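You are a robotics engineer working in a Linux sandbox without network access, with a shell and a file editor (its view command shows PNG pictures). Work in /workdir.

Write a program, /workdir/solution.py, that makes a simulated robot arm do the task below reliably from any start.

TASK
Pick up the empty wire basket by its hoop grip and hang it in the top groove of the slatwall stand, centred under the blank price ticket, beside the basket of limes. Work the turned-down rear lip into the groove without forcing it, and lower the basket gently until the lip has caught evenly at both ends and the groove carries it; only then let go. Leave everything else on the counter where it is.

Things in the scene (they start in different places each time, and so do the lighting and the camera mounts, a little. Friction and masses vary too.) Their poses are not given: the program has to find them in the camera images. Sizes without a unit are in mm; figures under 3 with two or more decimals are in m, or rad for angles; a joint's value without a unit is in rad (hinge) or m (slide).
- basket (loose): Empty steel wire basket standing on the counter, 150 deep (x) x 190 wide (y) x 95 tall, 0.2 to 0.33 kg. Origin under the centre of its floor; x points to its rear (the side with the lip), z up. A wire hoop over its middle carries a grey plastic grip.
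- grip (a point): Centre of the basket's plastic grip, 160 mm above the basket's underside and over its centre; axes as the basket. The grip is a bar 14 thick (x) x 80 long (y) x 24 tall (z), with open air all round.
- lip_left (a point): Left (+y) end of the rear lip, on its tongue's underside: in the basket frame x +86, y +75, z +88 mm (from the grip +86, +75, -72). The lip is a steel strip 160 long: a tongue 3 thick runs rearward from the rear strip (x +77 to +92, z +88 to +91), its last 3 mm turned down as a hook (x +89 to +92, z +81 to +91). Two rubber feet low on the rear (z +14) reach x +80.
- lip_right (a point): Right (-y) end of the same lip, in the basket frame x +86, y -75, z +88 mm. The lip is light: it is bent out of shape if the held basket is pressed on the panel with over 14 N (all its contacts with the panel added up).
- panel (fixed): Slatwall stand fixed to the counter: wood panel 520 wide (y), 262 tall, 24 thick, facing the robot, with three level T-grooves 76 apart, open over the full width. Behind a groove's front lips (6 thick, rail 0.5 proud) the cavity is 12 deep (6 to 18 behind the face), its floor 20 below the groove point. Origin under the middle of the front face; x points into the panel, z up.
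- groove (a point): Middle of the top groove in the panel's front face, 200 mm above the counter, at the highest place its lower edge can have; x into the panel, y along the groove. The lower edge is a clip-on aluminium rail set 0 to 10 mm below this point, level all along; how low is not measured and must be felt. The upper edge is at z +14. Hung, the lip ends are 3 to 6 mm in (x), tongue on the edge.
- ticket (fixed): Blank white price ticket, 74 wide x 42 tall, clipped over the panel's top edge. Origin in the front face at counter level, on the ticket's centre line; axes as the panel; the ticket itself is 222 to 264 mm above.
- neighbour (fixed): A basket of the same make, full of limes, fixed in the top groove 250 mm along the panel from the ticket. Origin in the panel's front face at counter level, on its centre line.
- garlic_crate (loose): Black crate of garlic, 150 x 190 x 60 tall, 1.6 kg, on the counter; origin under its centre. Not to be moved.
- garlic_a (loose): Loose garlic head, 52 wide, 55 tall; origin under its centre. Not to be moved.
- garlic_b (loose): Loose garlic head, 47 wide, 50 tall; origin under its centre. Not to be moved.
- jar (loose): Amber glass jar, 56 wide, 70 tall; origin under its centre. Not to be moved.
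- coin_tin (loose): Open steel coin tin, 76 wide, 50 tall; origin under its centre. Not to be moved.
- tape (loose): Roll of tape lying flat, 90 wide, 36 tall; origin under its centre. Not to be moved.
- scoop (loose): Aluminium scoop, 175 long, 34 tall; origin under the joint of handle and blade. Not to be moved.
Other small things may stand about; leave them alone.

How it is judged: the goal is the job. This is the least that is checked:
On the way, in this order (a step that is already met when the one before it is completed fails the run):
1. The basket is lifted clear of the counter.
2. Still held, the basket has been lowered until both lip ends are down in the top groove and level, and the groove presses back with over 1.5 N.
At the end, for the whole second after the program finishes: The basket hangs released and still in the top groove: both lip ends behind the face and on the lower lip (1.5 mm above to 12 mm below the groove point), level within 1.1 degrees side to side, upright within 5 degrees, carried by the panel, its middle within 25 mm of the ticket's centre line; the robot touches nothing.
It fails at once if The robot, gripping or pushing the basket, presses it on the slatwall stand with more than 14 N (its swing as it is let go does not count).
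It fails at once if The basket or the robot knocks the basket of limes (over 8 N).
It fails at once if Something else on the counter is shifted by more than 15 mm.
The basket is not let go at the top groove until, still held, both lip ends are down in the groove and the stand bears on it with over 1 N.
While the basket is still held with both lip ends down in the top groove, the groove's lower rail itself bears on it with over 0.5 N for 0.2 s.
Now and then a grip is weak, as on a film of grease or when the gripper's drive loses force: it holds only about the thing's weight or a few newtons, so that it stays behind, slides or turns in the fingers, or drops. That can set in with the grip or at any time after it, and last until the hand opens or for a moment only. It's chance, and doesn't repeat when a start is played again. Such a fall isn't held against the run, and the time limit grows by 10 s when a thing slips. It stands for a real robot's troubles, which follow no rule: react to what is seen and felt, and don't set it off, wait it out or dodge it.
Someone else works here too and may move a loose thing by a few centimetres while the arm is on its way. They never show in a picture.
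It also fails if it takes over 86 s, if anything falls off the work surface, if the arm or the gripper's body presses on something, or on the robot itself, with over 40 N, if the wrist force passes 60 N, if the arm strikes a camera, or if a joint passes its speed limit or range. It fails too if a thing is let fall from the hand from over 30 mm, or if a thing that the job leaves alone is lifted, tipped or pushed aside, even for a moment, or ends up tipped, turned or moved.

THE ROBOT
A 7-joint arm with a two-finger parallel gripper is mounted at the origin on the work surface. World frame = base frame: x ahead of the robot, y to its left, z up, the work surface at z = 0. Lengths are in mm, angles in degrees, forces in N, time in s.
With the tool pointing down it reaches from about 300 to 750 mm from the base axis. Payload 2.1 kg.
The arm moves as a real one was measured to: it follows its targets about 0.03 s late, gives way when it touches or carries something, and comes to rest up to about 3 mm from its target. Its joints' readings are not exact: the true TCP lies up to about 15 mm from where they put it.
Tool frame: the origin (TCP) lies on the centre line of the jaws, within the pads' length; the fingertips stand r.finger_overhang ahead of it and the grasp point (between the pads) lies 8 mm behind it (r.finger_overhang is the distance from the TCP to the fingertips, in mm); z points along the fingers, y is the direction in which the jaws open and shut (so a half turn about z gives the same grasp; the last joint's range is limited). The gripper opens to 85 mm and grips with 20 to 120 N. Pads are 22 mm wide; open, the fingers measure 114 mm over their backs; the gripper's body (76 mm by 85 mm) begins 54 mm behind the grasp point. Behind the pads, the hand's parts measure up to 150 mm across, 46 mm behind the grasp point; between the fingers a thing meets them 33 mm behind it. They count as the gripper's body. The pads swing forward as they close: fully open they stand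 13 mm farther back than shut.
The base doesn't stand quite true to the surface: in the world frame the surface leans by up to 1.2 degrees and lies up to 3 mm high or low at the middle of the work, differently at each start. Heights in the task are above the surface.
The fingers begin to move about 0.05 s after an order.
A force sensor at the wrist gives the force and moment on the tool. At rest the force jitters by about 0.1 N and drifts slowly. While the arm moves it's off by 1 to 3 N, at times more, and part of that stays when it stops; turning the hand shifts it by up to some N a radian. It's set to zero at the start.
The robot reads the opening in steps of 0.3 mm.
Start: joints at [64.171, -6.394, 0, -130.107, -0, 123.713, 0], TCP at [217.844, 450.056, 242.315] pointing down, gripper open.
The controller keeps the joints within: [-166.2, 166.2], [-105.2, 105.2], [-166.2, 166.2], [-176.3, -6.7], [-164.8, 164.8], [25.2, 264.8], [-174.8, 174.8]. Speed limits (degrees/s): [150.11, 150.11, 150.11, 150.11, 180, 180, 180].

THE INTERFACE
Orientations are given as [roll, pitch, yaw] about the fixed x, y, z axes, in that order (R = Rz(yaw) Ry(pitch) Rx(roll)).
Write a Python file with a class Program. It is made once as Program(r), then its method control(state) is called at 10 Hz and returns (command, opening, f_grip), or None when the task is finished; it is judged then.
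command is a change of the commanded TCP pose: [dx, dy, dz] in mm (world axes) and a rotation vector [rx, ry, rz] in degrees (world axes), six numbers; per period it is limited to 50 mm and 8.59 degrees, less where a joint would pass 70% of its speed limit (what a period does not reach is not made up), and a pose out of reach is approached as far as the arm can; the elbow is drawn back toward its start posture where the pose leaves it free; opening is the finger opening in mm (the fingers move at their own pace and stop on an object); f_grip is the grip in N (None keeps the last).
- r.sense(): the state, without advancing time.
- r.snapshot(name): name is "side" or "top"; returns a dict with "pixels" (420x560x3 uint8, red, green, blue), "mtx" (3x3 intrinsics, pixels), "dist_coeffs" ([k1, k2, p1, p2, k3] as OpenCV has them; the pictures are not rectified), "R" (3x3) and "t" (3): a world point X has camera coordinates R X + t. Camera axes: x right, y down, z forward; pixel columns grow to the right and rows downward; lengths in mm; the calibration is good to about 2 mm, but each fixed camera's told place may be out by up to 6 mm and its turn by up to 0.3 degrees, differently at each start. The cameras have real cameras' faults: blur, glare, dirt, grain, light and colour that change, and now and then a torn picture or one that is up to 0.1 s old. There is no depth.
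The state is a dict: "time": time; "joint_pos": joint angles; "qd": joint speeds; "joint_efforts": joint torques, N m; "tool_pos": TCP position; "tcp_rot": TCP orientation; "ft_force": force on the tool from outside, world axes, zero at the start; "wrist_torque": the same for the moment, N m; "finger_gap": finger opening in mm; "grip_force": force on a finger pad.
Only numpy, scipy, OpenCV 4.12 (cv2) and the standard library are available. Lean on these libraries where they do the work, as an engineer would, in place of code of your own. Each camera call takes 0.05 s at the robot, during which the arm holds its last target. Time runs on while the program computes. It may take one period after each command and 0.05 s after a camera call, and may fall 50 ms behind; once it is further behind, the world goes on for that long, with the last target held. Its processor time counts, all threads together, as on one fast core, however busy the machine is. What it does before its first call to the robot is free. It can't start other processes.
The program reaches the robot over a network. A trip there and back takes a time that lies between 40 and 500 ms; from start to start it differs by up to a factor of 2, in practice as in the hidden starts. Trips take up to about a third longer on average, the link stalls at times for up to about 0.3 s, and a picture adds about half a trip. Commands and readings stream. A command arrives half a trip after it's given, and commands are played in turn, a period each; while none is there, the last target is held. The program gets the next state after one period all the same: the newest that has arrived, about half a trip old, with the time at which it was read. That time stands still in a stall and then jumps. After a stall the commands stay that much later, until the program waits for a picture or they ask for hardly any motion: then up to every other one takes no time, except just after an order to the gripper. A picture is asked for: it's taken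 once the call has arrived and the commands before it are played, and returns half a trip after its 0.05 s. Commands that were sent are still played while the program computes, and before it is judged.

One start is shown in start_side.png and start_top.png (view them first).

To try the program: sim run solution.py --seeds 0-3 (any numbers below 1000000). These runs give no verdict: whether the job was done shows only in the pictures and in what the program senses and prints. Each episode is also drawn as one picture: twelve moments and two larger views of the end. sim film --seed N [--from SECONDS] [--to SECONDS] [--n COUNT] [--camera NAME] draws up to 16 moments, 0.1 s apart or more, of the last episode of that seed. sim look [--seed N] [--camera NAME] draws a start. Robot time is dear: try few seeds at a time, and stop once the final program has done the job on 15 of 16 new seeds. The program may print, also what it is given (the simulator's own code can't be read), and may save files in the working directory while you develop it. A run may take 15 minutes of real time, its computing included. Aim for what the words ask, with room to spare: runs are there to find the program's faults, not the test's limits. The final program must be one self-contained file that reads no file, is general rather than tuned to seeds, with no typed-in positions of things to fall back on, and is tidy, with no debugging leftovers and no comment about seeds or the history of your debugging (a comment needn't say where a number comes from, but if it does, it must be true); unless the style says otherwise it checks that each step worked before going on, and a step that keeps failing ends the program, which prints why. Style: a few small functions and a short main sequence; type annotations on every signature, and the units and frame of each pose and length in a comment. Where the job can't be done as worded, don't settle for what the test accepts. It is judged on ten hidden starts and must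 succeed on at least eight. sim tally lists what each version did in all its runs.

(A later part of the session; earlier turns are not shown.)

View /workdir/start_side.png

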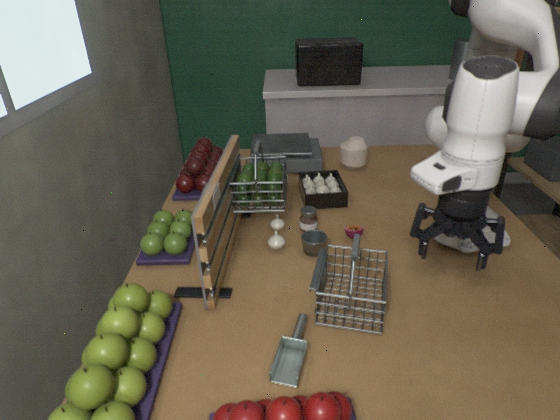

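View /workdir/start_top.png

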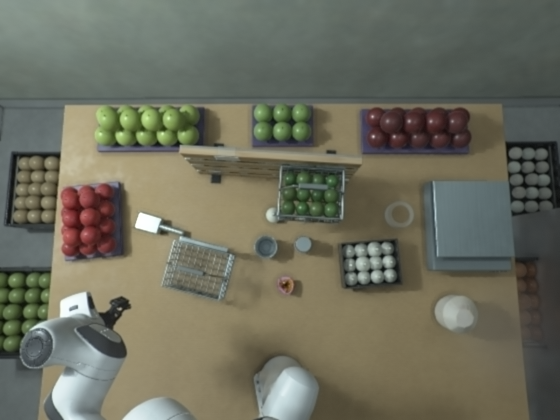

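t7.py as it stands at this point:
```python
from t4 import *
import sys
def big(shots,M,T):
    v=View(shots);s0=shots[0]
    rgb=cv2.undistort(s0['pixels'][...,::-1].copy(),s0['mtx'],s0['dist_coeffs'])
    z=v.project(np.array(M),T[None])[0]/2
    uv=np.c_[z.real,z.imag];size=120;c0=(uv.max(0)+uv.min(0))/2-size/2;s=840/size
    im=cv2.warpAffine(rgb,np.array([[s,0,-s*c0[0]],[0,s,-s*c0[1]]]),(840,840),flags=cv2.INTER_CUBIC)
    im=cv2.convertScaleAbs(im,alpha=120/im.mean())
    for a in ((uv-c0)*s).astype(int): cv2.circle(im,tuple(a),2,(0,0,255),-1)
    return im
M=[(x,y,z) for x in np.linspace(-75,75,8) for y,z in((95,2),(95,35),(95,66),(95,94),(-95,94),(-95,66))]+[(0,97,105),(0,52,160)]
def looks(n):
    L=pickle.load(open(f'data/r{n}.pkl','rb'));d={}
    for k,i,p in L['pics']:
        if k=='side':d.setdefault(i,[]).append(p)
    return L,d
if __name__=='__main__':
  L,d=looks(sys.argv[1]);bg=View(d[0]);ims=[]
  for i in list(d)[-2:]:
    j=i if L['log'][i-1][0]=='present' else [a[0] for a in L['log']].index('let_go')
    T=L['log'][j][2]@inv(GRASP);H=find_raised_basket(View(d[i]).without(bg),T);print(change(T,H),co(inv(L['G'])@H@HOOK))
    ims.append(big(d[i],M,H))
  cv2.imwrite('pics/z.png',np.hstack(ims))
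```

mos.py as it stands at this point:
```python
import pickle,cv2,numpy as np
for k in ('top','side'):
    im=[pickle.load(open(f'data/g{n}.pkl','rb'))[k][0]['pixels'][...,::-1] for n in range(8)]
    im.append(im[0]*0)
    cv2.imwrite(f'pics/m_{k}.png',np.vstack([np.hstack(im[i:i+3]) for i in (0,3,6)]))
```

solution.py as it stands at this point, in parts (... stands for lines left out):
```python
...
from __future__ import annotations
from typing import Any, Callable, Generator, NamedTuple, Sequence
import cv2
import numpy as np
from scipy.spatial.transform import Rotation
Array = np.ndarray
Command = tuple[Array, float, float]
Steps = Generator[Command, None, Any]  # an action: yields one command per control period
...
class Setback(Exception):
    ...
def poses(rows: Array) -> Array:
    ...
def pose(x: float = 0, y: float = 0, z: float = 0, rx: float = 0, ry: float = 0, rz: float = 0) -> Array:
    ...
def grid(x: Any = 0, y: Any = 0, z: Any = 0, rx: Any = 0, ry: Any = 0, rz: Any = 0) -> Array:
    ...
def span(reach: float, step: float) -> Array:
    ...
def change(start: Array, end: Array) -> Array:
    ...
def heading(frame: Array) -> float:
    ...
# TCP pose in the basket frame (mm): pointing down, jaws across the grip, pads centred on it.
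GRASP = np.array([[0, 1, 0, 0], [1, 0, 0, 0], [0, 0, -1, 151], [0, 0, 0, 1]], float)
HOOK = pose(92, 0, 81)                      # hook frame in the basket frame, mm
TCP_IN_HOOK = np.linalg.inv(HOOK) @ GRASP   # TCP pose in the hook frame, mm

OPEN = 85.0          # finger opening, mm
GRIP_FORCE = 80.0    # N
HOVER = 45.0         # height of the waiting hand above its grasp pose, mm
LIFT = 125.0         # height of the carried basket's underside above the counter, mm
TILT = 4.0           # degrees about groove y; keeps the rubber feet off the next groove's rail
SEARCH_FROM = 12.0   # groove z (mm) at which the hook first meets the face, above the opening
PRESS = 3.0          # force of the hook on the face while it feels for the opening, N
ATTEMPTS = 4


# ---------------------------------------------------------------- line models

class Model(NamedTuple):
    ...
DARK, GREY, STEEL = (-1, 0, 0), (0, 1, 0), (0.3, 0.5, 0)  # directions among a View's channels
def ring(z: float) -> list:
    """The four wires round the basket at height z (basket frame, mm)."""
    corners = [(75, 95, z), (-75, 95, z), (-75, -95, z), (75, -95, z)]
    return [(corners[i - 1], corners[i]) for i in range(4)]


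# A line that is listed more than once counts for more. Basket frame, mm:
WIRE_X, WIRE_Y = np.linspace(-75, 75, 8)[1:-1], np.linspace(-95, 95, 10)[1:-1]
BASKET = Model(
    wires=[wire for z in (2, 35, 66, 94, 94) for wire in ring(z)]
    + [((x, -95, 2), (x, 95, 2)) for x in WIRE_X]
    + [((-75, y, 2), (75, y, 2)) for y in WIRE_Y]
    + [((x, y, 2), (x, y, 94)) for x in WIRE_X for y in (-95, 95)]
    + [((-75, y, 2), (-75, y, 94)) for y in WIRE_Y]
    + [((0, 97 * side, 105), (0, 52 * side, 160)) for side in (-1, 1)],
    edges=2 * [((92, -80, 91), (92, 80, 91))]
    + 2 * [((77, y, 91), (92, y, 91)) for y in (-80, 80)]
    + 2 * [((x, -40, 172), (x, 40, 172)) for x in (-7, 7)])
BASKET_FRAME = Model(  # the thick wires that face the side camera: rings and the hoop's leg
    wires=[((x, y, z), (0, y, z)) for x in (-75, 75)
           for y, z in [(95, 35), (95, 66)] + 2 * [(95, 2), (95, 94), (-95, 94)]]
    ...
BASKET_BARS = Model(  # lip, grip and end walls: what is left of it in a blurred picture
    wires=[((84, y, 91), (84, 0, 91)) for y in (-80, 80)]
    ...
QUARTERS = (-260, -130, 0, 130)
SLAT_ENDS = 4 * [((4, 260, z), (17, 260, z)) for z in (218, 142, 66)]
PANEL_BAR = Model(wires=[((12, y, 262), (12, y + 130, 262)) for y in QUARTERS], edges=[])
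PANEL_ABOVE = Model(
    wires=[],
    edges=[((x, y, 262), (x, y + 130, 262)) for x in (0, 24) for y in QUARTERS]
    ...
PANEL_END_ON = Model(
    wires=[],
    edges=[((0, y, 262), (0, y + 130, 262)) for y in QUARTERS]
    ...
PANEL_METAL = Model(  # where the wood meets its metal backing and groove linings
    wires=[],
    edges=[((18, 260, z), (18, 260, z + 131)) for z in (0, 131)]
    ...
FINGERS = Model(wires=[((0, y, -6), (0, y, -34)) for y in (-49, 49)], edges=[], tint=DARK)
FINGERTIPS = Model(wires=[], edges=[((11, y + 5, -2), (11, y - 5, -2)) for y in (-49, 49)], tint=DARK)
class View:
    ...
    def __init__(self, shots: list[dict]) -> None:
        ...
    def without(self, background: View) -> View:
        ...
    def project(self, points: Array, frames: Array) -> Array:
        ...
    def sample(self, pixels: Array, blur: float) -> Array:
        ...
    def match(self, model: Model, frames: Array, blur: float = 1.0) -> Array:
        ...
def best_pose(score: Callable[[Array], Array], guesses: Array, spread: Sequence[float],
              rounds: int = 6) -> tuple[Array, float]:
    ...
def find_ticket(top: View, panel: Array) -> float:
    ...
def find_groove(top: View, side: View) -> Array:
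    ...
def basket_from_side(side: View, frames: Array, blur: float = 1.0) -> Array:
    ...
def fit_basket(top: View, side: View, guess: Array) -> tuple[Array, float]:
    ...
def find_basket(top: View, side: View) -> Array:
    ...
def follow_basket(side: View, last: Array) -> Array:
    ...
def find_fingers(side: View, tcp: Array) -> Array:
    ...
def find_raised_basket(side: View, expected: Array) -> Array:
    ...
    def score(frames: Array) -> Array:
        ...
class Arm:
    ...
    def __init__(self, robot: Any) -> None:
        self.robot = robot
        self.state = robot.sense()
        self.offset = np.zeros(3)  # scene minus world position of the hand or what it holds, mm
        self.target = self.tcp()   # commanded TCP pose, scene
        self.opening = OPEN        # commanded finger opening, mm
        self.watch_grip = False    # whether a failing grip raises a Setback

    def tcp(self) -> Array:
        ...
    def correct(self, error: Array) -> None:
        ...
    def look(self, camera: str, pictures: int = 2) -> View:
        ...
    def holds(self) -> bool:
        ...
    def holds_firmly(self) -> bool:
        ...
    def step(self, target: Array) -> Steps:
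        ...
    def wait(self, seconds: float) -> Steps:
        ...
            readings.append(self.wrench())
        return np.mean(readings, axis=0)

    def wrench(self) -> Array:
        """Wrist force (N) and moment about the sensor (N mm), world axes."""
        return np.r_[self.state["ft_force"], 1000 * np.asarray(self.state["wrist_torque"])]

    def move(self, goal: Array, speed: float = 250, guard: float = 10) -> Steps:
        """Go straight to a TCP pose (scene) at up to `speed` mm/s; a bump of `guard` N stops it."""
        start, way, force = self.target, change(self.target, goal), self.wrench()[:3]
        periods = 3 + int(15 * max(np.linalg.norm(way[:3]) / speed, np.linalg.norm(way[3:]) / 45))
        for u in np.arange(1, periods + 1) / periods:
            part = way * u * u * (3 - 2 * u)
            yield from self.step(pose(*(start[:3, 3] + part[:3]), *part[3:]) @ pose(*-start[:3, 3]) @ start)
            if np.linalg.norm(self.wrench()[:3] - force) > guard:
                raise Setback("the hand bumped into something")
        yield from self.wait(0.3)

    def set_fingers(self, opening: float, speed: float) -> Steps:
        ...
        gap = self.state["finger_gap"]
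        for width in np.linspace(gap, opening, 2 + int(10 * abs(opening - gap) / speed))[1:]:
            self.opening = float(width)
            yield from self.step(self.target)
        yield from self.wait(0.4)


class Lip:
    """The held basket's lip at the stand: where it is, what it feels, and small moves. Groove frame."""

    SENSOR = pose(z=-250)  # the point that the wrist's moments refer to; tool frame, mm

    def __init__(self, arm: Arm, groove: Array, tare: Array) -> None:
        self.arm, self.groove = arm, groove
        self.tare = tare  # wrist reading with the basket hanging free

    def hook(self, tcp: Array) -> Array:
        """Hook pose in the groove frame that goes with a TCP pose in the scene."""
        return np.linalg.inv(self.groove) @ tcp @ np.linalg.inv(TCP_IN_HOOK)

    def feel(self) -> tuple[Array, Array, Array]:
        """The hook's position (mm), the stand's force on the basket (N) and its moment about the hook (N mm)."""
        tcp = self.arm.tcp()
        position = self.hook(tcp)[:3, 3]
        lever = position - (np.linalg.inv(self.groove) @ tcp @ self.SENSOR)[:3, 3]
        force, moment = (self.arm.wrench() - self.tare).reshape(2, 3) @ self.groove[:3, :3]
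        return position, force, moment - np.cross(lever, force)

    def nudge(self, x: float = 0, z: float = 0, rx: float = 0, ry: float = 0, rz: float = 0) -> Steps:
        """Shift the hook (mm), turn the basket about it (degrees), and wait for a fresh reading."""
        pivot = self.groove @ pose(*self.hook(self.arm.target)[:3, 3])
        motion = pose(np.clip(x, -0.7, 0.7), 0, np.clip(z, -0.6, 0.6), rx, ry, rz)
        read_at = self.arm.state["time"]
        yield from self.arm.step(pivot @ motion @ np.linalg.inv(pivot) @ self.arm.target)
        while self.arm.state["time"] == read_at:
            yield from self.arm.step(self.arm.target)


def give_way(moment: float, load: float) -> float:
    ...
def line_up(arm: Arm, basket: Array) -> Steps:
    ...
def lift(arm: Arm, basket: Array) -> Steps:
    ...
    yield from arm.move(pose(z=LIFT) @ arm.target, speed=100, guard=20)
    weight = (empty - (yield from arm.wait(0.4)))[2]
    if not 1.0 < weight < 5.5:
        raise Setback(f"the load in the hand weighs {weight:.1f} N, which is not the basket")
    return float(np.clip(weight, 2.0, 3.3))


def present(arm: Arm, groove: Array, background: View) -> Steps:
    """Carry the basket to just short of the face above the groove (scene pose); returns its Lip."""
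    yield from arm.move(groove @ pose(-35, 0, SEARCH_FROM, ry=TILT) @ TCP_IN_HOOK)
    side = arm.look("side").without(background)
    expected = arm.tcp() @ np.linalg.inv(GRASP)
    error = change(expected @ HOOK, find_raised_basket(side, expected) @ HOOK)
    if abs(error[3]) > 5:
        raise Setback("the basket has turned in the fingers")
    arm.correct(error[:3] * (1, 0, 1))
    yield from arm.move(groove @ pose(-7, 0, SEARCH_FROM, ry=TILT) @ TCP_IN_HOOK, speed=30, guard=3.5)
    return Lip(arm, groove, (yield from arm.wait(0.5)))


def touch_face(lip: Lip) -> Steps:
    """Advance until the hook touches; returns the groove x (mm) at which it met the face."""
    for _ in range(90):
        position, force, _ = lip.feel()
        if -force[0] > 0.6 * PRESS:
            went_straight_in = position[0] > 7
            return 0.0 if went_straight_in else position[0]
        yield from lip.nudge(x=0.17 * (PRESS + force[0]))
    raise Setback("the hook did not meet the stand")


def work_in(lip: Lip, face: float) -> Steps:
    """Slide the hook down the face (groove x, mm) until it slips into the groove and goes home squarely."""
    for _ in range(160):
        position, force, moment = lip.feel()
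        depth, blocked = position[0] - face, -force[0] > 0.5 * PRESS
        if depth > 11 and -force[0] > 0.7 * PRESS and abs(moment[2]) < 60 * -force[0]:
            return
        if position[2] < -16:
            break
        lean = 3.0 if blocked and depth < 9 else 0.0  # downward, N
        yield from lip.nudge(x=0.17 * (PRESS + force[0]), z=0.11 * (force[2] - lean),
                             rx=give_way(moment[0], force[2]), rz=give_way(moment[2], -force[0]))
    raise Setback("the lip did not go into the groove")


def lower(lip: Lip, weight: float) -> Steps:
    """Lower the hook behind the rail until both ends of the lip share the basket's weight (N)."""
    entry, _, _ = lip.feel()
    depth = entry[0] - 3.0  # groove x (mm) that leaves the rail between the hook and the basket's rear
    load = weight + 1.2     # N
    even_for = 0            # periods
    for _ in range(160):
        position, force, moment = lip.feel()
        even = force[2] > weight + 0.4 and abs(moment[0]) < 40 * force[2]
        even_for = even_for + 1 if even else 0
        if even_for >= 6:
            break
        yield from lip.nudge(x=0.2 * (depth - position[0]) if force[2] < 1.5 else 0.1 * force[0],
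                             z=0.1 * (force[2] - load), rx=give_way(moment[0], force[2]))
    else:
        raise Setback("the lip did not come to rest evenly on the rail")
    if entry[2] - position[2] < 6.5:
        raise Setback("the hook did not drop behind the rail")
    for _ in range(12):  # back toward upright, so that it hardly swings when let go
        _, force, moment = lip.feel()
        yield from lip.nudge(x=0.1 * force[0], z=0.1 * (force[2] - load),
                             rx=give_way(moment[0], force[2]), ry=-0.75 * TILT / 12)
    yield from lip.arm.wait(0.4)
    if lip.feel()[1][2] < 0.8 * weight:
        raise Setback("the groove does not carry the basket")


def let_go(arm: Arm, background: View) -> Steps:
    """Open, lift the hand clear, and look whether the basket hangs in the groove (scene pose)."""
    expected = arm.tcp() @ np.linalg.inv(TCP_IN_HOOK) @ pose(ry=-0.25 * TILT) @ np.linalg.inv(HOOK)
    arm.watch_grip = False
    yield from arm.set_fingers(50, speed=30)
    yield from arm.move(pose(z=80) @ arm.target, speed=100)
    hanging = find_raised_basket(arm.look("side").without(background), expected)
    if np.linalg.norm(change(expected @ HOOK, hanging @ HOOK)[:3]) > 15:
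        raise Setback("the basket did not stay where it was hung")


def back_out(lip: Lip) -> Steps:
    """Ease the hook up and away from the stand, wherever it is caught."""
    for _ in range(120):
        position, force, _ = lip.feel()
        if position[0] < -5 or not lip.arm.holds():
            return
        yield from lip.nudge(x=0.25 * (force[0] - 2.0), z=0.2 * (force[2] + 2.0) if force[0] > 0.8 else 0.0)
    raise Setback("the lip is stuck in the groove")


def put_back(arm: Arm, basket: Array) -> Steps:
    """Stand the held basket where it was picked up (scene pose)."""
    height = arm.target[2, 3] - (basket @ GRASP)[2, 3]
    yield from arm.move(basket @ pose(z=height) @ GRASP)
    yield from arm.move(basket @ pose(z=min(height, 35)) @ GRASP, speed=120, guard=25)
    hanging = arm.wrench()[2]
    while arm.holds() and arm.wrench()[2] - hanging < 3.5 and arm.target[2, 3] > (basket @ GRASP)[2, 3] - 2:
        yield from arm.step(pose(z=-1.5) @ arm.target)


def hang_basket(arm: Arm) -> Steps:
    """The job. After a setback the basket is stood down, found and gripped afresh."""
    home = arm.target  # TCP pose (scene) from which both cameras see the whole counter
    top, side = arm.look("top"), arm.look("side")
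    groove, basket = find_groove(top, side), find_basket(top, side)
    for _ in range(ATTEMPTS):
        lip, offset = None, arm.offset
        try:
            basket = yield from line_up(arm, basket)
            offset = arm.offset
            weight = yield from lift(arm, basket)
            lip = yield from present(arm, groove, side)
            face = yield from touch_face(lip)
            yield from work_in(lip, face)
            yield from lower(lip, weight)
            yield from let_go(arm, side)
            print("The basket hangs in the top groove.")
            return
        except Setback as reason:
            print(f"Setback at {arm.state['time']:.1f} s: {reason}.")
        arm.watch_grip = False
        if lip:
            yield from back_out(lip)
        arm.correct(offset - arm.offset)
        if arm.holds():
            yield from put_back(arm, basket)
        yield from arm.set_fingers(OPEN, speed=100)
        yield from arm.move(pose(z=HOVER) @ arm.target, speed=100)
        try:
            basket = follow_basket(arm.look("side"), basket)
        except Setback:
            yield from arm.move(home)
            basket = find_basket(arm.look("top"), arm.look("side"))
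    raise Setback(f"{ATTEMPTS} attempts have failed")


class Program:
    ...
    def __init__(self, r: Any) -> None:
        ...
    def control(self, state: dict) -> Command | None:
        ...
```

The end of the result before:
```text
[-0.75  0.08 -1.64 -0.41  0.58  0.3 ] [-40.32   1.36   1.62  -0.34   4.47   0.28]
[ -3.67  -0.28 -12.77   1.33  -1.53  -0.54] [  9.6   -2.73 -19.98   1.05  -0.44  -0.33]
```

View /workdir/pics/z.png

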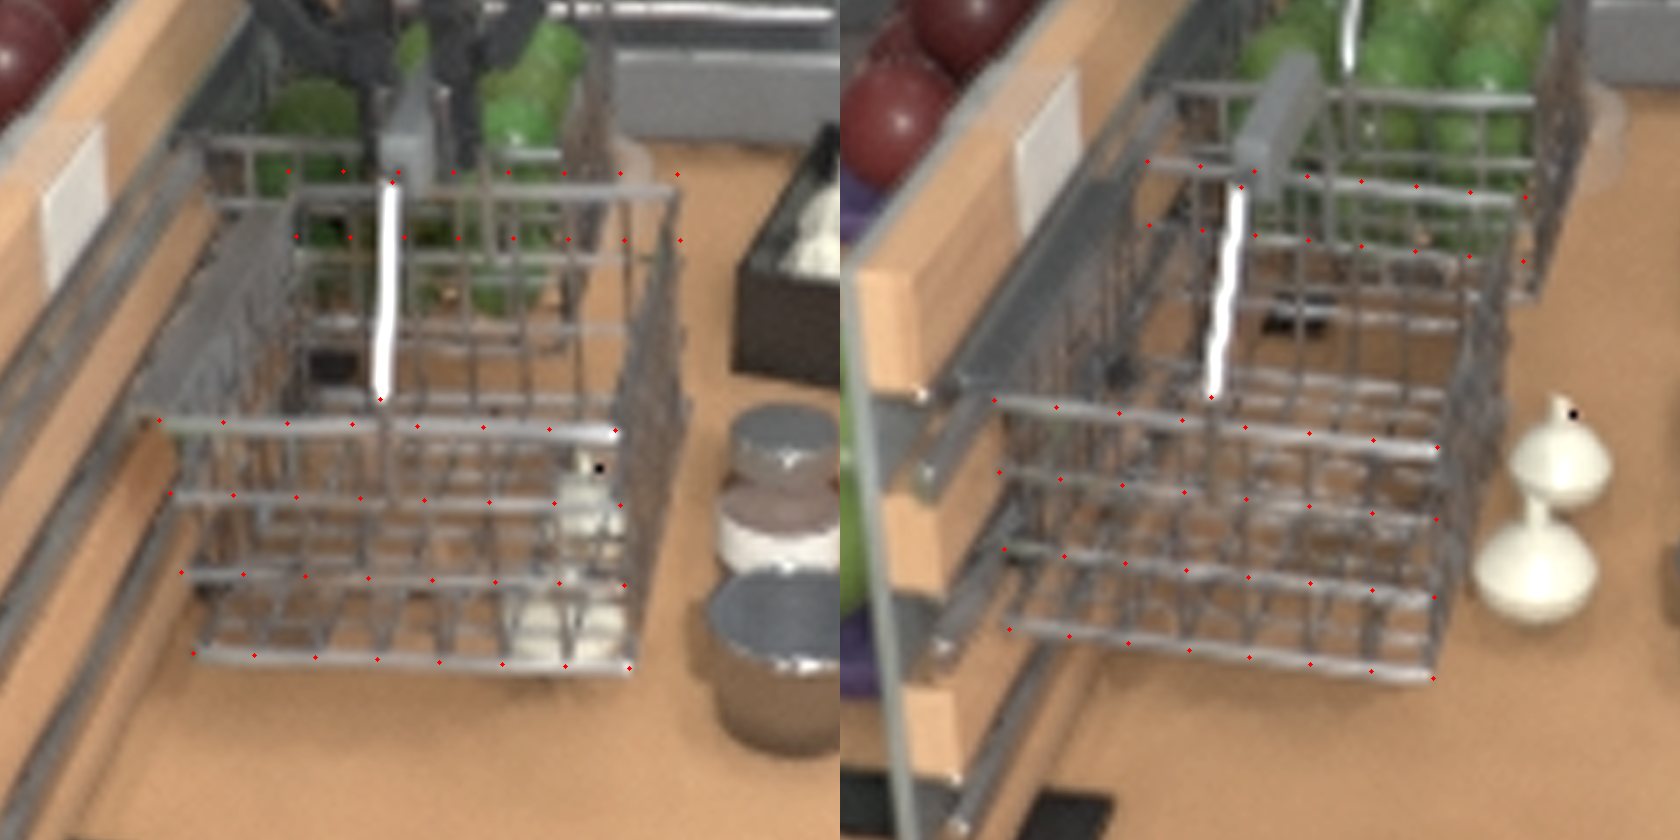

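```bash
cd /workdir; cat > t8.py <<'E'
from t7 import *
rolls=[1.24,.17,1.22,.81,-.07,1.12,.24,1.24]
R=[(95,2),(95,35),(95,66),(95,94),(-95,2),(-95,35),(-95,66),(-95,94)]
def peaks(v,B):
    o=[]
    for y,z in R:
        M=Model([((x,y,z),(0,y,z)) for x in(-75,75)],[],STEEL);zs=span(6,.25)
        s=v.match(M,B@grid(z=zs));o.append(zs[s.argmax()])
    return np.array(o)
A=[]
for n in range(8):
    d=pickle.load(open(f'data/g{n}.pkl','rb'));top,side=View(d['top']),View(d['side'])
    B=find_basket(top,side);B=pose(*B[:3,3],rolls[n])@pose(rz=heading(B))
    B,_=best_pose(lambda p:basket_from_side(side,p),B@grid(z=span(4,1)),(1,0,1,0,.6,.4))
    o=peaks(side,B);print(n,o-o[:4].mean());A.append(o-o[:4].mean())
print(np.median(A,0))
E
python3 t8.py
```

```text
0 [ 1.88  0.12  0.12 -2.12 -1.12 -2.38 -3.62 -4.38]
1 [ 3.25  0.25 -0.75 -2.75 -0.5   0.   -0.5  -0.5 ]
2 [ 1.69 -0.31  0.19 -1.56 -0.81 -1.31 -2.31 -3.06]
3 [ 2.88 -0.12 -1.12 -1.62 -1.12 -2.12 -3.88 -5.38]
4 [ 1.31  0.31 -0.69 -0.94 -0.44 -1.44 -1.94 -2.44]
5 [ 2.5   0.   -0.5  -2.   -3.75 -0.5  -2.5  -2.25]
6 [ 1.12  0.38 -0.88 -0.62 -0.62 -1.12 -1.88 -2.62]
7 [ 1.69 -0.31 -0.31 -1.06  0.44 -0.06 -1.31 -1.06]
[ 1.78  0.06 -0.59 -1.59 -0.72 -1.22 -2.12 -2.53]
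```

```bash
cd /workdir; cat > ed.py <<'E'
s=open('solution.py').read()
def rep(a,b):
    global s
    assert a in s,a
    s=s.replace(a,b)
def between(a,b,t):
    global s
    i=s.index(a);j=s.index(b,i);s=s[:i]+t+s[j:]
def save():
    open('solution.py','w').write(s);open('dev.py','w').write(s+open('tail.py').read())
E
python3 - <<'E'
from ed import *
rep("for z in (2, 35, 66, 94, 94)","for z in (3, 35, 65, 92, 92)")
rep("[(95, 35), (95, 66)] + 2 * [(95, 2), (95, 94), (-95, 94)]","[(95, 35), (95, 65.5)] + 2 * [(95, 3.5), (95, 92.5), (-95, 92)]")
rep("HOVER = 45.0 ","HOVER = 55.0 ")
rep("TILT = 4.0 ","CLEAR = -200.0       # groove x (mm) of the hook at which the basket passes in front of the limes\nTILT = 4.0 ")
rep("def present(",'''def carry(arm: Arm, groove: Array, goal: Array) -> Steps:
    """Take the held basket to a TCP pose, keeping in front of the limes on the way. Scene poses."""
    for end in (arm.target, goal):
        too_near = hook_pose(groove, end)[0, 3] - CLEAR  # mm
        if too_near > 0:
            yield from arm.move(pose(*-too_near * groove[:3, 0]) @ end, settle=0)
    yield from arm.move(goal)


def present(''')
rep("yield from arm.move(groove @ pose(-35, 0, SEARCH_FROM, ry=TILT) @ TCP_IN_HOOK)","yield from carry(arm, groove, groove @ pose(-35, 0, SEARCH_FROM, ry=TILT) @ TCP_IN_HOOK)")
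rep("speed=30, guard=3.5","speed=40, guard=5")
rep("guard: float = 10) -> Steps:","guard: float = 10, settle: float = 0.3) -> Steps:")
rep("something\")\n        yield from self.wait(0.3)","something\")\n        if settle:\n            yield from self.wait(settle)")
between("    def hook(self","    def feel(","")
rep("self.hook(tcp)","hook_pose(self.groove, tcp)");rep("self.hook(self.arm.target)","hook_pose(self.groove, self.arm.target)")
rep("class Lip:",'''def hook_pose(groove: Array, tcp: Array) -> Array:
    """The held basket's hook in the groove frame, from the scene poses of the groove and the TCP."""
    return np.linalg.inv(groove) @ tcp @ np.linalg.inv(TCP_IN_HOOK)


class Lip:''')
rep("def put_back(arm: Arm, basket: Array)","def put_back(arm: Arm, groove: Array, basket: Array)")
rep("put_back(arm, basket)","put_back(arm, groove, basket)")
rep("    yield from arm.move(basket @ pose(z=height) @ GRASP)\n","    yield from carry(arm, groove, basket @ pose(z=height) @ GRASP)\n")
between("def lower(","def back_out",'''def lower(lip: Lip, weight: float) -> Steps:
    """Lower the hook behind the rail until both ends of the lip share the basket's weight (N)."""
    lip.arm.watch_grip = False  # from here on, a basket that slides in the fingers slides onto the rail
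    entry, _, _ = lip.feel()
    depth = entry[0] - 3.0      # groove x (mm) that leaves the rail between the hook and the basket's rear
    load = weight + 1.2         # N
    even_for, slid = 0, False
    for _ in range(160):
        position, force, moment = lip.feel()
        slid = slid or not lip.arm.holds_firmly()
        even = force[2] > weight + 0.3 and abs(moment[0]) < 35 * force[2]
        even_for = even_for + 1 if even else max(even_for - 2, 0)
        if even_for >= 8 or not lip.arm.holds():
            if entry[2] - position[2] < 6.5 and not slid:
                raise Setback("the hook did not drop behind the rail")
            return
        yield from lip.nudge(x=0.15 * (depth - position[0]) if force[2] < 1.5 else 0.1 * force[0],
                             z=0.1 * (force[2] - load), rx=give_way(moment[0], force[2]))
    raise Setback("the lip did not come to rest evenly on the rail")


def let_go(arm: Arm, background: View) -> Steps:
    """Open slowly, so that the basket eases onto its feet; lift the hand clear and see that it hangs."""
    expected = arm.tcp() @ np.linalg.inv(TCP_IN_HOOK) @ pose(ry=-TILT) @ np.linalg.inv(HOOK)  # scene
    yield from arm.set_fingers(32, speed=15)
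    yield from arm.set_fingers(50, speed=60)
    yield from arm.move(pose(z=80) @ arm.target, speed=100)
    hanging = find_raised_basket(arm.look("side").without(background), expected)
    if np.linalg.norm(change(expected @ HOOK, hanging @ HOOK)[:3]) > 15:
        raise Setback("the basket did not stay where it was hung")


''')
save()
E
python3 t7.py 1; sim run dev.py --seeds 1-2;  sim run dev.py --seeds 5-6
```

```text
[-0.96  0.1  -5.66  1.61  0.67 -0.01] [-40.12  -1.75  -2.98   1.67   4.8    0.04]
[ -3.7   -0.29 -11.96   1.33  -1.69  -0.43] [  9.34  -2.59 -18.9    1.06  -0.61  -0.22]
seed 1: ran (42.37 s, 1.77 s of it while the program computed)
  peaks (forces smoothed over 0.04 s; joint_speed as a share of its limit): {'wrist_N': 3.85, 'joint_speed': 0.27}
  printed:
    find_groove [677.9 169.1 201.2   0.    0.    6.2] [0.6, 1.1] 
    find_basket [ 358.2 -294.7    8.3    0.     0.   -12.2] [0.26, 0.19, 0.45, 0.22, 0.1, 0.19, 0.13, 0.07, 0.05, 0.12, 0.14, 0.32] 
    >line_up 0.0
    follow_basket [-0.   0.3  0.   0.   0.   0. ] [0.43] 
    find_fingers [-3.7 -0.1 -0.4  0.   0.   0. ] [1.34] 
    follow_basket [0.1 0.1 0.  0.  0.  0.1] [0.42] 
    >lift 9.4
    >carry 15.8
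    find_raised_basket [ 1.6 -0.  -0.6  0.3  0.5  0.5] [0.41] [-31.3   0.6   8.5   0.4   4.4   0.5]
    >present 20.2
    >touch_face 23.1 [-6.1 -0.3 10.4] [-0.1  0.1  0.1] [-15.1 -11.3  -5.6]
    >work_in 25.9 [ 4.7 -0.3 10.2] [-1.9  0.1  0.1] [-44.6  94.3 117. ]
    >lower 29.8 [19.8 -0.2  5.6] [-2.1 -0.1 -0.5] [ 56.    8.3 -33.1]
    >let_go 35.8 [18.   0.3 -8.6] [-0.4  0.2  4.4] [-23.4  19.8  -9.5]
    find_raised_basket [-4.4  0.2 -0.8  0.4 -0.4  0.7] [0.41] [13.1  1.6 -8.7  1.  -0.6  0.8]
    The basket hangs in the top groove.
    >end 40.2
    saved r3
seed 2: ran (38.73 s, 2.19 s of it while the program computed)
  peaks (forces smoothed over 0.04 s; joint_speed as a share of its limit): {'wrist_N': 4.42, 'joint_speed': 0.34}; upsets: ['basket was moved 19 mm at 3.0 s']
  printed:
    find_groove [696.6 105.  198.4   0.    0.   -6.1] [0.58, 1.07] 
    find_basket [369.2 290.1   4.1   0.    0.   15.8] [0.31, 0.2, 0.38, 0.21, 0.13, 0.2, 0.19, 0.07, 0.06, 0.16, 0.18, 0.22] 
    >line_up 0.0
    follow_basket [16.5 -9.2  0.   0.   0.   0.1] [0.41] 
    find_fingers [ 3.9 -0.  -3.7  0.   0.   0. ] [0.99] 
    follow_basket [-0.   0.1  0.   0.   0.  -0. ] [0.41] 
    find_fingers [0.1 0.  0.7 0.  0.  0. ] [0.98] 
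    follow_basket [-0.  -0.1  0.   0.   0.  -0. ] [0.4] 
    >lift 7.1
    >carry 13.3
    find_raised_basket [-3.1  0.1 -7.7  1.5  0.4 -0. ] [0.58] [-36.2  -1.5   1.    1.5   4.5  -0. ]
    >present 16.0
    >touch_face 18.8 [-6.6  0.9 10. ] [ 0.  0. -0.] [-20.   12.2   0.7]
    >work_in 20.8 [-0.3  0.9  9.8] [-2.3 -0.5  0.2] [135.1 -56.  166.4]
    >lower 26.2 [15.1  0.6  1.8] [-2.2 -0.4  0.4] [138.3  30.    1.9]
    >let_go 32.3 [ 12.6   0.4 -14.4] [-0.2 -0.2  4.1] [-65.7  86.6   2. ]
    find_raised_basket [-3.4 -0.1 -2.8  1.3 -0.9 -1.6] [0.6] [  8.2  -4.4 -16.    1.2  -0.9  -0.8]
    The basket hangs in the top groove.
    >end 36.7
    saved r2
seed 1 drawn, picture: /workdir/pics/film_15_1.png
seed 2 drawn, picture: /workdir/pics/film_15_2.png
2 run
seed 5: ran (40.16 s, 1.7 s of it while the program computed)
  peaks (forces smoothed over 0.04 s; joint_speed as a share of its limit): {'wrist_N': 3.93, 'joint_speed': 0.27}
  printed:
    find_groove [ 695.  -104.1  196.3    0.     0.    -3.5] [0.57, 1.06] 
    find_basket [ 359.  -280.7   -5.     0.     0.    -3.9] [0.25, 0.16, 0.45, 0.22, 0.11, 0.21, 0.16, 0.1, 0.23, 0.17, 0.16, 0.14] 
    >line_up 0.0
    follow_basket [-0.   0.7  0.   0.   0.  -0.3] [0.44] 
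    find_fingers [-2.  -0.  -1.7  0.   0.   0. ] [1.07] 
    follow_basket [ 0.1  0.3  0.   0.   0.  -0. ] [0.44] 
    >lift 9.1
    >carry 15.6
    find_raised_basket [-3.1  0.  -3.4  1.3  0.5  0. ] [0.4] [-35.9  -1.2   5.9   1.3   4.5   0. ]
    >present 18.6
    >touch_face 21.6 [-6.3 -0.1 10.7] [ 0.   0.1 -0. ] [-29.5   2.2  -5.5]
    >work_in 23.5 [-0.  -0.1 10.5] [-2.   0.2  0.1] [-58.  -76.4  98.1]
    >lower 28.1 [15.3 -0.1  4. ] [-2.1  0.1  0.1] [ -23.9 -115.2   29.4]
    >let_go 33.7 [12.8  0.  -9.4] [-0.4  0.1  3.4] [-8.4 20.2  3.6]
    find_raised_basket [-0.9 -0.2 -2.   1.  -1.3  0.2] [0.37] [10.1 -1.4 -9.5  1.1 -1.4  0.7]
    The basket hangs in the top groove.
    >end 38.0
    saved r4
seed 6: ran (40.06 s, 1.77 s of it while the program computed)
  peaks (forces smoothed over 0.04 s; joint_speed as a share of its limit): {'wrist_N': 4.46, 'joint_speed': 0.27}
  printed:
    find_groove [ 687.8 -138.8  202.     0.     0.    -1.5] [0.57, 1.09] 
    find_basket [374.4 305.6   5.6   0.    0.  -15.7] [0.36, 0.19, 0.57, 0.2, 0.18, 0.13, 0.18, 0.11, 0.22, 0.11, 0.04, 0.05] 
    >line_up 0.0
    follow_basket [ 0.  -0.   0.   0.   0.   0.1] [0.58] 
    find_fingers [-3.8 -0.1 -0.5  0.   0.   0. ] [1.13] 
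    follow_basket [-0.  -0.1  0.   0.   0.  -0. ] [0.57] 
    >lift 5.6
    >carry 11.8
    find_raised_basket [-3.   0.  -3.1  1.3  0.3 -0.3] [0.3] [-36.2  -1.8   5.9   1.3   4.2  -0.4]
    >present 16.2
    >touch_face 19.2 [-6.2  0.9 10. ] [0.  0.1 0. ] [-30.6  12.4  10.4]
    >work_in 20.9 [-1.3  1.  10. ] [-2.  -0.1  0.7] [ 26.9 -27.2  62.6]
    >lower 27.8 [15.7  0.9 -1.2] [-2.1  0.1 -0.1] [-35.8 -22.7  24.9]
    >let_go 33.8 [ 13.4   0.3 -12.8] [ 0.  -0.3  4.3] [ 20.7 100.3  16.7]
    find_raised_basket [-0.3 -0.  -1.8  0.9 -1.2 -0. ] [0.3] [ 11.5  -1.1 -12.8  -0.2  -1.4   0.3]
    The basket hangs in the top groove.
    >end 38.1
    saved r5
seed 5 drawn, picture: /workdir/pics/film_17_5.png
seed 6 drawn, picture: /workdir/pics/film_17_6.png
2 run
```

```bash
cd /workdir; python3 - <<'E'
from ed import *
rep("SEARCH_FROM = 12.0   # groove z (mm) at which the hook first meets the face, above the opening","SEARCH_FROM = 13.0   # groove z (mm) at which the hook first meets the face, above the opening")
between("def present(","def work_in",'''def present(arm: Arm, groove: Array, background: View) -> Steps:
    """Bring the basket in front of the groove (scene pose) and see how it sits in the hand."""
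    yield from carry(arm, groove, groove @ pose(-35, 0, SEARCH_FROM, ry=TILT) @ TCP_IN_HOOK)
    side = arm.look("side").without(background)
    expected = arm.tcp() @ np.linalg.inv(GRASP)  # basket, scene
    error = change(expected @ HOOK, find_raised_basket(side, expected) @ HOOK)
    if abs(error[3]) > 5.5:
        raise Setback("the basket has turned in the fingers")
    arm.correct(error[:3] * (1, 0, 1))


def touch_face(lip: Lip) -> Steps:
    """Advance until the hook touches; returns its groove x there (mm)."""
    for _ in range(90):
        position, force, _ = lip.feel()
        if -force[0] > 0.6 * PRESS:
            return position[0]
        yield from lip.nudge(x=0.17 * (PRESS + force[0]))
    raise Setback("the hook did not meet the stand")


''')
rep('''"""Slide the hook down the face (groove x, mm) until it slips into the groove and goes home squarely."""''','''"""Slide the hook down the face (groove x, mm); returns whether it went squarely home in the groove."""''')
rep("60 * -force[0]:\n            return\n","60 * -force[0]:\n            return True\n")
rep('''    raise Setback("the lip did not go into the groove")
''','''    return False


def insert(lip: Lip) -> Steps:
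    """Feel for the groove from above; if it is missed, once more from higher up."""
    for height in (SEARCH_FROM, SEARCH_FROM + 15):  # groove z, mm
        yield from lip.arm.move(lip.groove @ pose(-7, 0, height, ry=TILT) @ TCP_IN_HOOK, speed=40, guard=5)
        lip.tare = yield from lip.arm.wait(0.5)
        face = yield from touch_face(lip)
        met_face = face < 8 or height > SEARCH_FROM
        if met_face and (yield from work_in(lip, face)):
            return
        yield from back_out(lip)
    raise Setback("the lip did not go into the groove")
''')
rep('''groove: Array, tare: Array) -> None:
        self.arm, self.groove = arm, groove
        self.tare = tare  # wrist reading with the basket hanging free''','''groove: Array) -> None:
        self.arm = arm
        self.groove = groove      # scene pose
        self.tare = arm.wrench()  # wrist reading with the basket hanging free''')
between("def hang_basket","class Program",'''def start_over(lip: Lip, basket: Array, offset: Array) -> Steps:
    """Empty the hand and find the basket again, given its scene pose and the arm's offset (mm) at the pick."""
    arm = lip.arm
    arm.watch_grip = False
    yield from back_out(lip)
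    arm.correct(offset - arm.offset)
    if arm.holds():
        yield from put_back(arm, lip.groove, basket)
    yield from arm.set_fingers(OPEN, speed=100)
    yield from arm.move(pose(z=HOVER) @ arm.target, speed=100)
    try:
        return follow_basket(arm.look("side"), basket)
    except Setback:
        yield from arm.move(arm.home)
        return find_basket(arm.look("top"), arm.look("side"))


def hang_basket(arm: Arm) -> Steps:
    """The job."""
    top, side = arm.look("top"), arm.look("side")
    groove, basket = find_groove(top, side), find_basket(top, side)  # scene poses
    lip, pick_offset = Lip(arm, groove), arm.offset
    for _ in range(ATTEMPTS):
        try:
            basket = yield from line_up(arm, basket)
            pick_offset = arm.offset
            weight = yield from lift(arm, basket)
            yield from present(arm, groove, side)
            yield from insert(lip)
            yield from lower(lip, weight)
            yield from let_go(arm, side)
            print("The basket hangs in the top groove.")
            return
        except Setback as reason:
            print(f"Setback at {arm.state['time']:.1f} s: {reason}.")
        basket = yield from start_over(lip, basket, pick_offset)
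    raise Setback(f"{ATTEMPTS} attempts have failed")


''')
rep("        self.opening = OPEN ","        self.home = self.target    # TCP pose (scene) that leaves both cameras a free view\n        self.opening = OPEN ")
save()
E
cat > f_drop.py <<'E'

_P2=Program
class Program(_P2):
    done=0
    def fault2(s,c):
        if c is None:return c
        x=hook_pose(_L['G'],s.arm.target)[0,3]
        if s.arm.watch_grip and x>XDROP and not s.done:s.done=1
        if 0<s.done<5:s.done+=1;return c[0],18.,c[2]
        return c
E
cat > f_weak.py <<'E'

_P2=Program
class Program(_P2):
    done=0
    def fault(s,st):
        if s.tag=='work_in' and not s.done and hook_pose(_L['G'],s.arm.tcp())[0,3]>9:s.done=1
        if s.done==1 and s.arm.opening>20:s.done=2
        return dict(st,grip_force=30.) if s.done==1 else st
_ins=insert;_k=[0]
def insert(lip):
    _k[0]+=1
    if _k[0]==2:
        mv=lip.arm.move
        def m(goal,**k):
            if k.get('guard')==5: goal=goal@np.linalg.inv(TCP_IN_HOOK)@pose(rx=3)@TCP_IN_HOOK
            return mv(goal,**k)
        lip.arm.move=m
    yield from _ins(lip)
E
(cat dev.py f_drop.py; echo XDROP=-36) > d1.py; (cat dev.py f_drop.py; echo XDROP=-215) > d2.py; cat dev.py f_weak.py > d3.py
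sim run d1.py --seeds 3; sim run d2.py --seeds 4; sim run d3.py --seeds 6
```

```text
seed 3: ran (41.59 s, 1.97 s of it while the program computed)
  peaks (forces smoothed over 0.04 s; joint_speed as a share of its limit): {'wrist_N': 54.16, 'joint_speed': 0.28}; upsets: ['basket was moved 25 mm at 4.6 s']
  printed:
    find_groove [667.2 100.6 203.    0.    0.    0.7] [0.56, 1.17] 
    find_basket [ 360.4 -284.5   -3.7    0.     0.    -7.3] [0.26, 0.22, 0.67, 0.14, 0.19, 0.23, 0.19, 0.16, 0.39, 0.14, 0.1, 0.06] 
    >line_up 0.0
    follow_basket [-12.8  22.6   0.    0.    0.   -0. ] [0.64] 
    find_fingers [-3.9 -0.   5.3  0.   0.   0. ] [0.84] 
    follow_basket [-0.   0.1  0.   0.   0.  -0. ] [0.66] 
    find_fingers [ 0.  -0.  -0.2  0.   0.   0. ] [1.04] 
    follow_basket [ 0.2 -0.1  0.   0.   0.   0.1] [0.65] 
    >lift 10.2
    >carry 16.7
    Setback at 20.4 s: the grip has gone weak.
    >put_back 24.4
    >start_over 26.3
    follow_basket FAILED [0.04]
    find_basket [ 608.5 -175.6  -14.     0.     0.     1.3] [0.16, 0.18, 0.31, 0.16, 0.1, 0.25, 0.13, 0.06, 0.13, 0.12, 0.03, 0.03] 
    >line_up 34.6
    Setback at 39.3 s: the hand bumped into something.
    >start_over 39.3 [ -53.8 -144.4  -71.5] [-16.7  22.6  13.9] [-1606.   -729.3 -1240. ]
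    Giving up: the hand bumped into something.
    >end 40.2
    saved r6
seed 3 drawn, picture: /workdir/pics/film_18_3.png
1 run
seed 4: stopped at 86.00 s: out of time (86.0 s, 2.54 s of it while the program computed)
  peaks (forces smoothed over 0.04 s; joint_speed as a share of its limit): {'wrist_N': 4.89, 'joint_speed': 0.35}
  printed:
    find_groove [720.8 132.7 198.8   0.    0.   -5.6] [0.57, 1.06] 
    find_basket [372.6 315.5  11.7   0.    0.   16.7] [0.24, 0.25, 0.43, 0.21, 0.17, 0.24, 0.15, 0.12, 0.15, 0.17, 0.11, 0.22] 
    >line_up 0.0
    follow_basket [ 0.1 -0.1  0.   0.   0.   0.1] [0.43] 
    find_fingers [0.7 0.2 1.4 0.  0.  0. ] [1.01] 
    follow_basket [ 0.1 -0.1  0.   0.   0.   0.1] [0.42] 
    >lift 6.0
    >carry 12.6
    Setback at 13.7 s: the grip has gone weak.
    >put_back 15.3
    >start_over 17.0
    follow_basket [ 48.7 -50.3   0.    0.    0.  -17.4] [0.24] 
    >line_up 19.7
    follow_basket [  9.  -65.2   0.    0.    0.   -2.1] [0.38] 
    find_fingers [-2.9  0.   2.6  0.   0.   0. ] [0.89] 
    follow_basket [ -2.7 -30.5   0.    0.    0.    0.4] [0.42] 
    find_fingers [ 0.5 -0.  -4.1  0.   0.   0. ] [0.8] 
    follow_basket [0.3 0.  0.  0.  0.  0.2] [0.42] 
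    find_fingers [  3.    0.  -22.6   0.    0.    0. ] [0.71] 
    follow_basket [-0.1  0.1  0.   0.   0.  -0.1] [0.43] 
    >lift 26.6
    >carry 32.9
    find_raised_basket [ -2.6   0.1 -26.7   0.2   0.7   0.3] [0.38] [-35.7   0.4 -16.8   0.1   4.7   0.2]
    >insert 34.9
    >touch_face 38.4 [-6.4  0.7 11.5] [ 0.1 -0.1  0.1] [28.7 40.1  3.6]
    >work_in 41.0 [ 3.1  0.7 11.5] [-2.   0.   1.3] [-32.6  68.1   7.9]
    >back_out 57.1 [  3.1   0.8 -15.4] [-3.   0.2  1.5] [-19.6 115.3 -13. ]
    >insert 59.7 [ -5.3   0.8 -16.3] [0.7 0.5 0.3] [-97.8 207.6 -23.6]
    >touch_face 62.4 [-5.4 -0.  26.1] [-0.  0. -0.] [-16.1 -17.   -3.1]
    >work_in 65.3 [ 5.  -0.4 26.4] [-2.   0.1  0.7] [-41.1  25.6  42.2]
    >back_out 81.5 [ 2.8  0.6 -2. ] [-2.8  0.2  0.9] [-69.  -63.9 -76.4]
    Setback at 83.5 s: the lip did not go into the groove.
    >carry 83.5 [-5.2  0.6 -2.5] [0.1 0.2 0.1] [-40.6  34.4  -8.3]
    saved r7
    saved r8
    >put_back 85.6
seed 4 drawn, picture: /workdir/pics/film_19_4.png
1 run
seed 6: stopped at 86.00 s: out of time (86.0 s, 3.09 s of it while the program computed)
  peaks (forces smoothed over 0.04 s; joint_speed as a share of its limit): {'wrist_N': 5.77, 'joint_speed': 0.29}
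  printed:
    find_groove [ 687.8 -138.8  202.     0.     0.    -1.5] [0.57, 1.09] 
    find_basket [374.4 305.6   5.6   0.    0.  -15.7] [0.36, 0.19, 0.57, 0.2, 0.18, 0.13, 0.18, 0.11, 0.22, 0.11, 0.04, 0.05] 
    >line_up 0.0
    follow_basket [ 0.  -0.   0.   0.   0.   0.1] [0.58] 
    find_fingers [-4.   0.  -0.6  0.   0.   0. ] [1.1] 
    follow_basket [ 0.1 -0.1  0.   0.   0.   0. ] [0.57] 
    >lift 5.4
    >carry 11.7
    find_raised_basket [-2.9  0.  -3.1  1.3  0.5 -0.2] [0.31] [-35.8  -1.6   6.5   1.3   4.5  -0.2]
    >insert 16.1
    >touch_face 19.1 [-6.2  0.9 11.1] [0.1 0.  0. ] [-10.   38.3   0.9]
    >work_in 20.9 [-1.2  1.  11. ] [-2.1  0.1  0.7] [-28.1 -22.5  14.7]
    Setback at 26.7 s: the grip has gone weak.
    >back_out 26.7 [ 9.7  0.7 -0.8] [ 0.1  0.3 -0.1] [-90.   59.2  -3.4]
    >carry 30.5 [-5.4  0.7 -1. ] [0.1 0.2 0.1] [-49.2  30.6  -2.5]
    >put_back 35.1
    >start_over 39.3
    follow_basket [-2.1  0.8  0.   0.   0.  -0.4] [0.6] 
    >line_up 41.9
    follow_basket [ 0.1 -0.   0.   0.   0.   0. ] [0.6] 
    find_fingers [ 0.  -0.  -0.3  0.   0.   0. ] [1.12] 
    follow_basket [-0.   0.1  0.   0.   0.  -0. ] [0.59] 
    >lift 45.5
    Setback at 49.1 s: the grip has gone weak.
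    >carry 49.1 [-237.7  413.6 -114.8] [1.  0.5 2.3] [ 20.3 522.9 -38.6]
    >put_back 49.7
    >start_over 50.5
    follow_basket [-0.7  0.2  0.   0.   0.  -0.5] [0.61] 
    >line_up 53.1
    follow_basket [-0.   0.1  0.   0.   0.   0. ] [0.61] 
    find_fingers [ 0.1 -0.   0.3  0.   0.   0. ] [1.17] 
    follow_basket [ 0.1 -0.1  0.   0.   0.   0. ] [0.58] 
    >lift 56.7
    >carry 63.1
    find_raised_basket [-2.7  0.  -3.   1.1  0.3 -0.4] [0.3] [-35.8  -1.4   7.    1.2   4.3  -0.4]
    >insert 67.6
    >touch_face 70.5 [-6.2  0.8 11.1] [ 0.  -0.1  0. ] [19.1 13.5  2.1]
    >work_in 72.3 [-1.3  0.9 10.7] [-2.1  0.1 -0. ] [-36.4 -39.1  59.1]
    >back_out 82.8 [  0.2   0.8 -16.1] [-3.1  0.2  0.8] [-44.9  55.3  82.3]
    >insert 84.6 [ -5.    0.3 -16.9] [ 0.5 -0.1 -0.1] [ 46.3 130.6  29.5]
    saved r9
    saved r10
seed 6 drawn, picture: /workdir/pics/film_20_6.png
1 run
```

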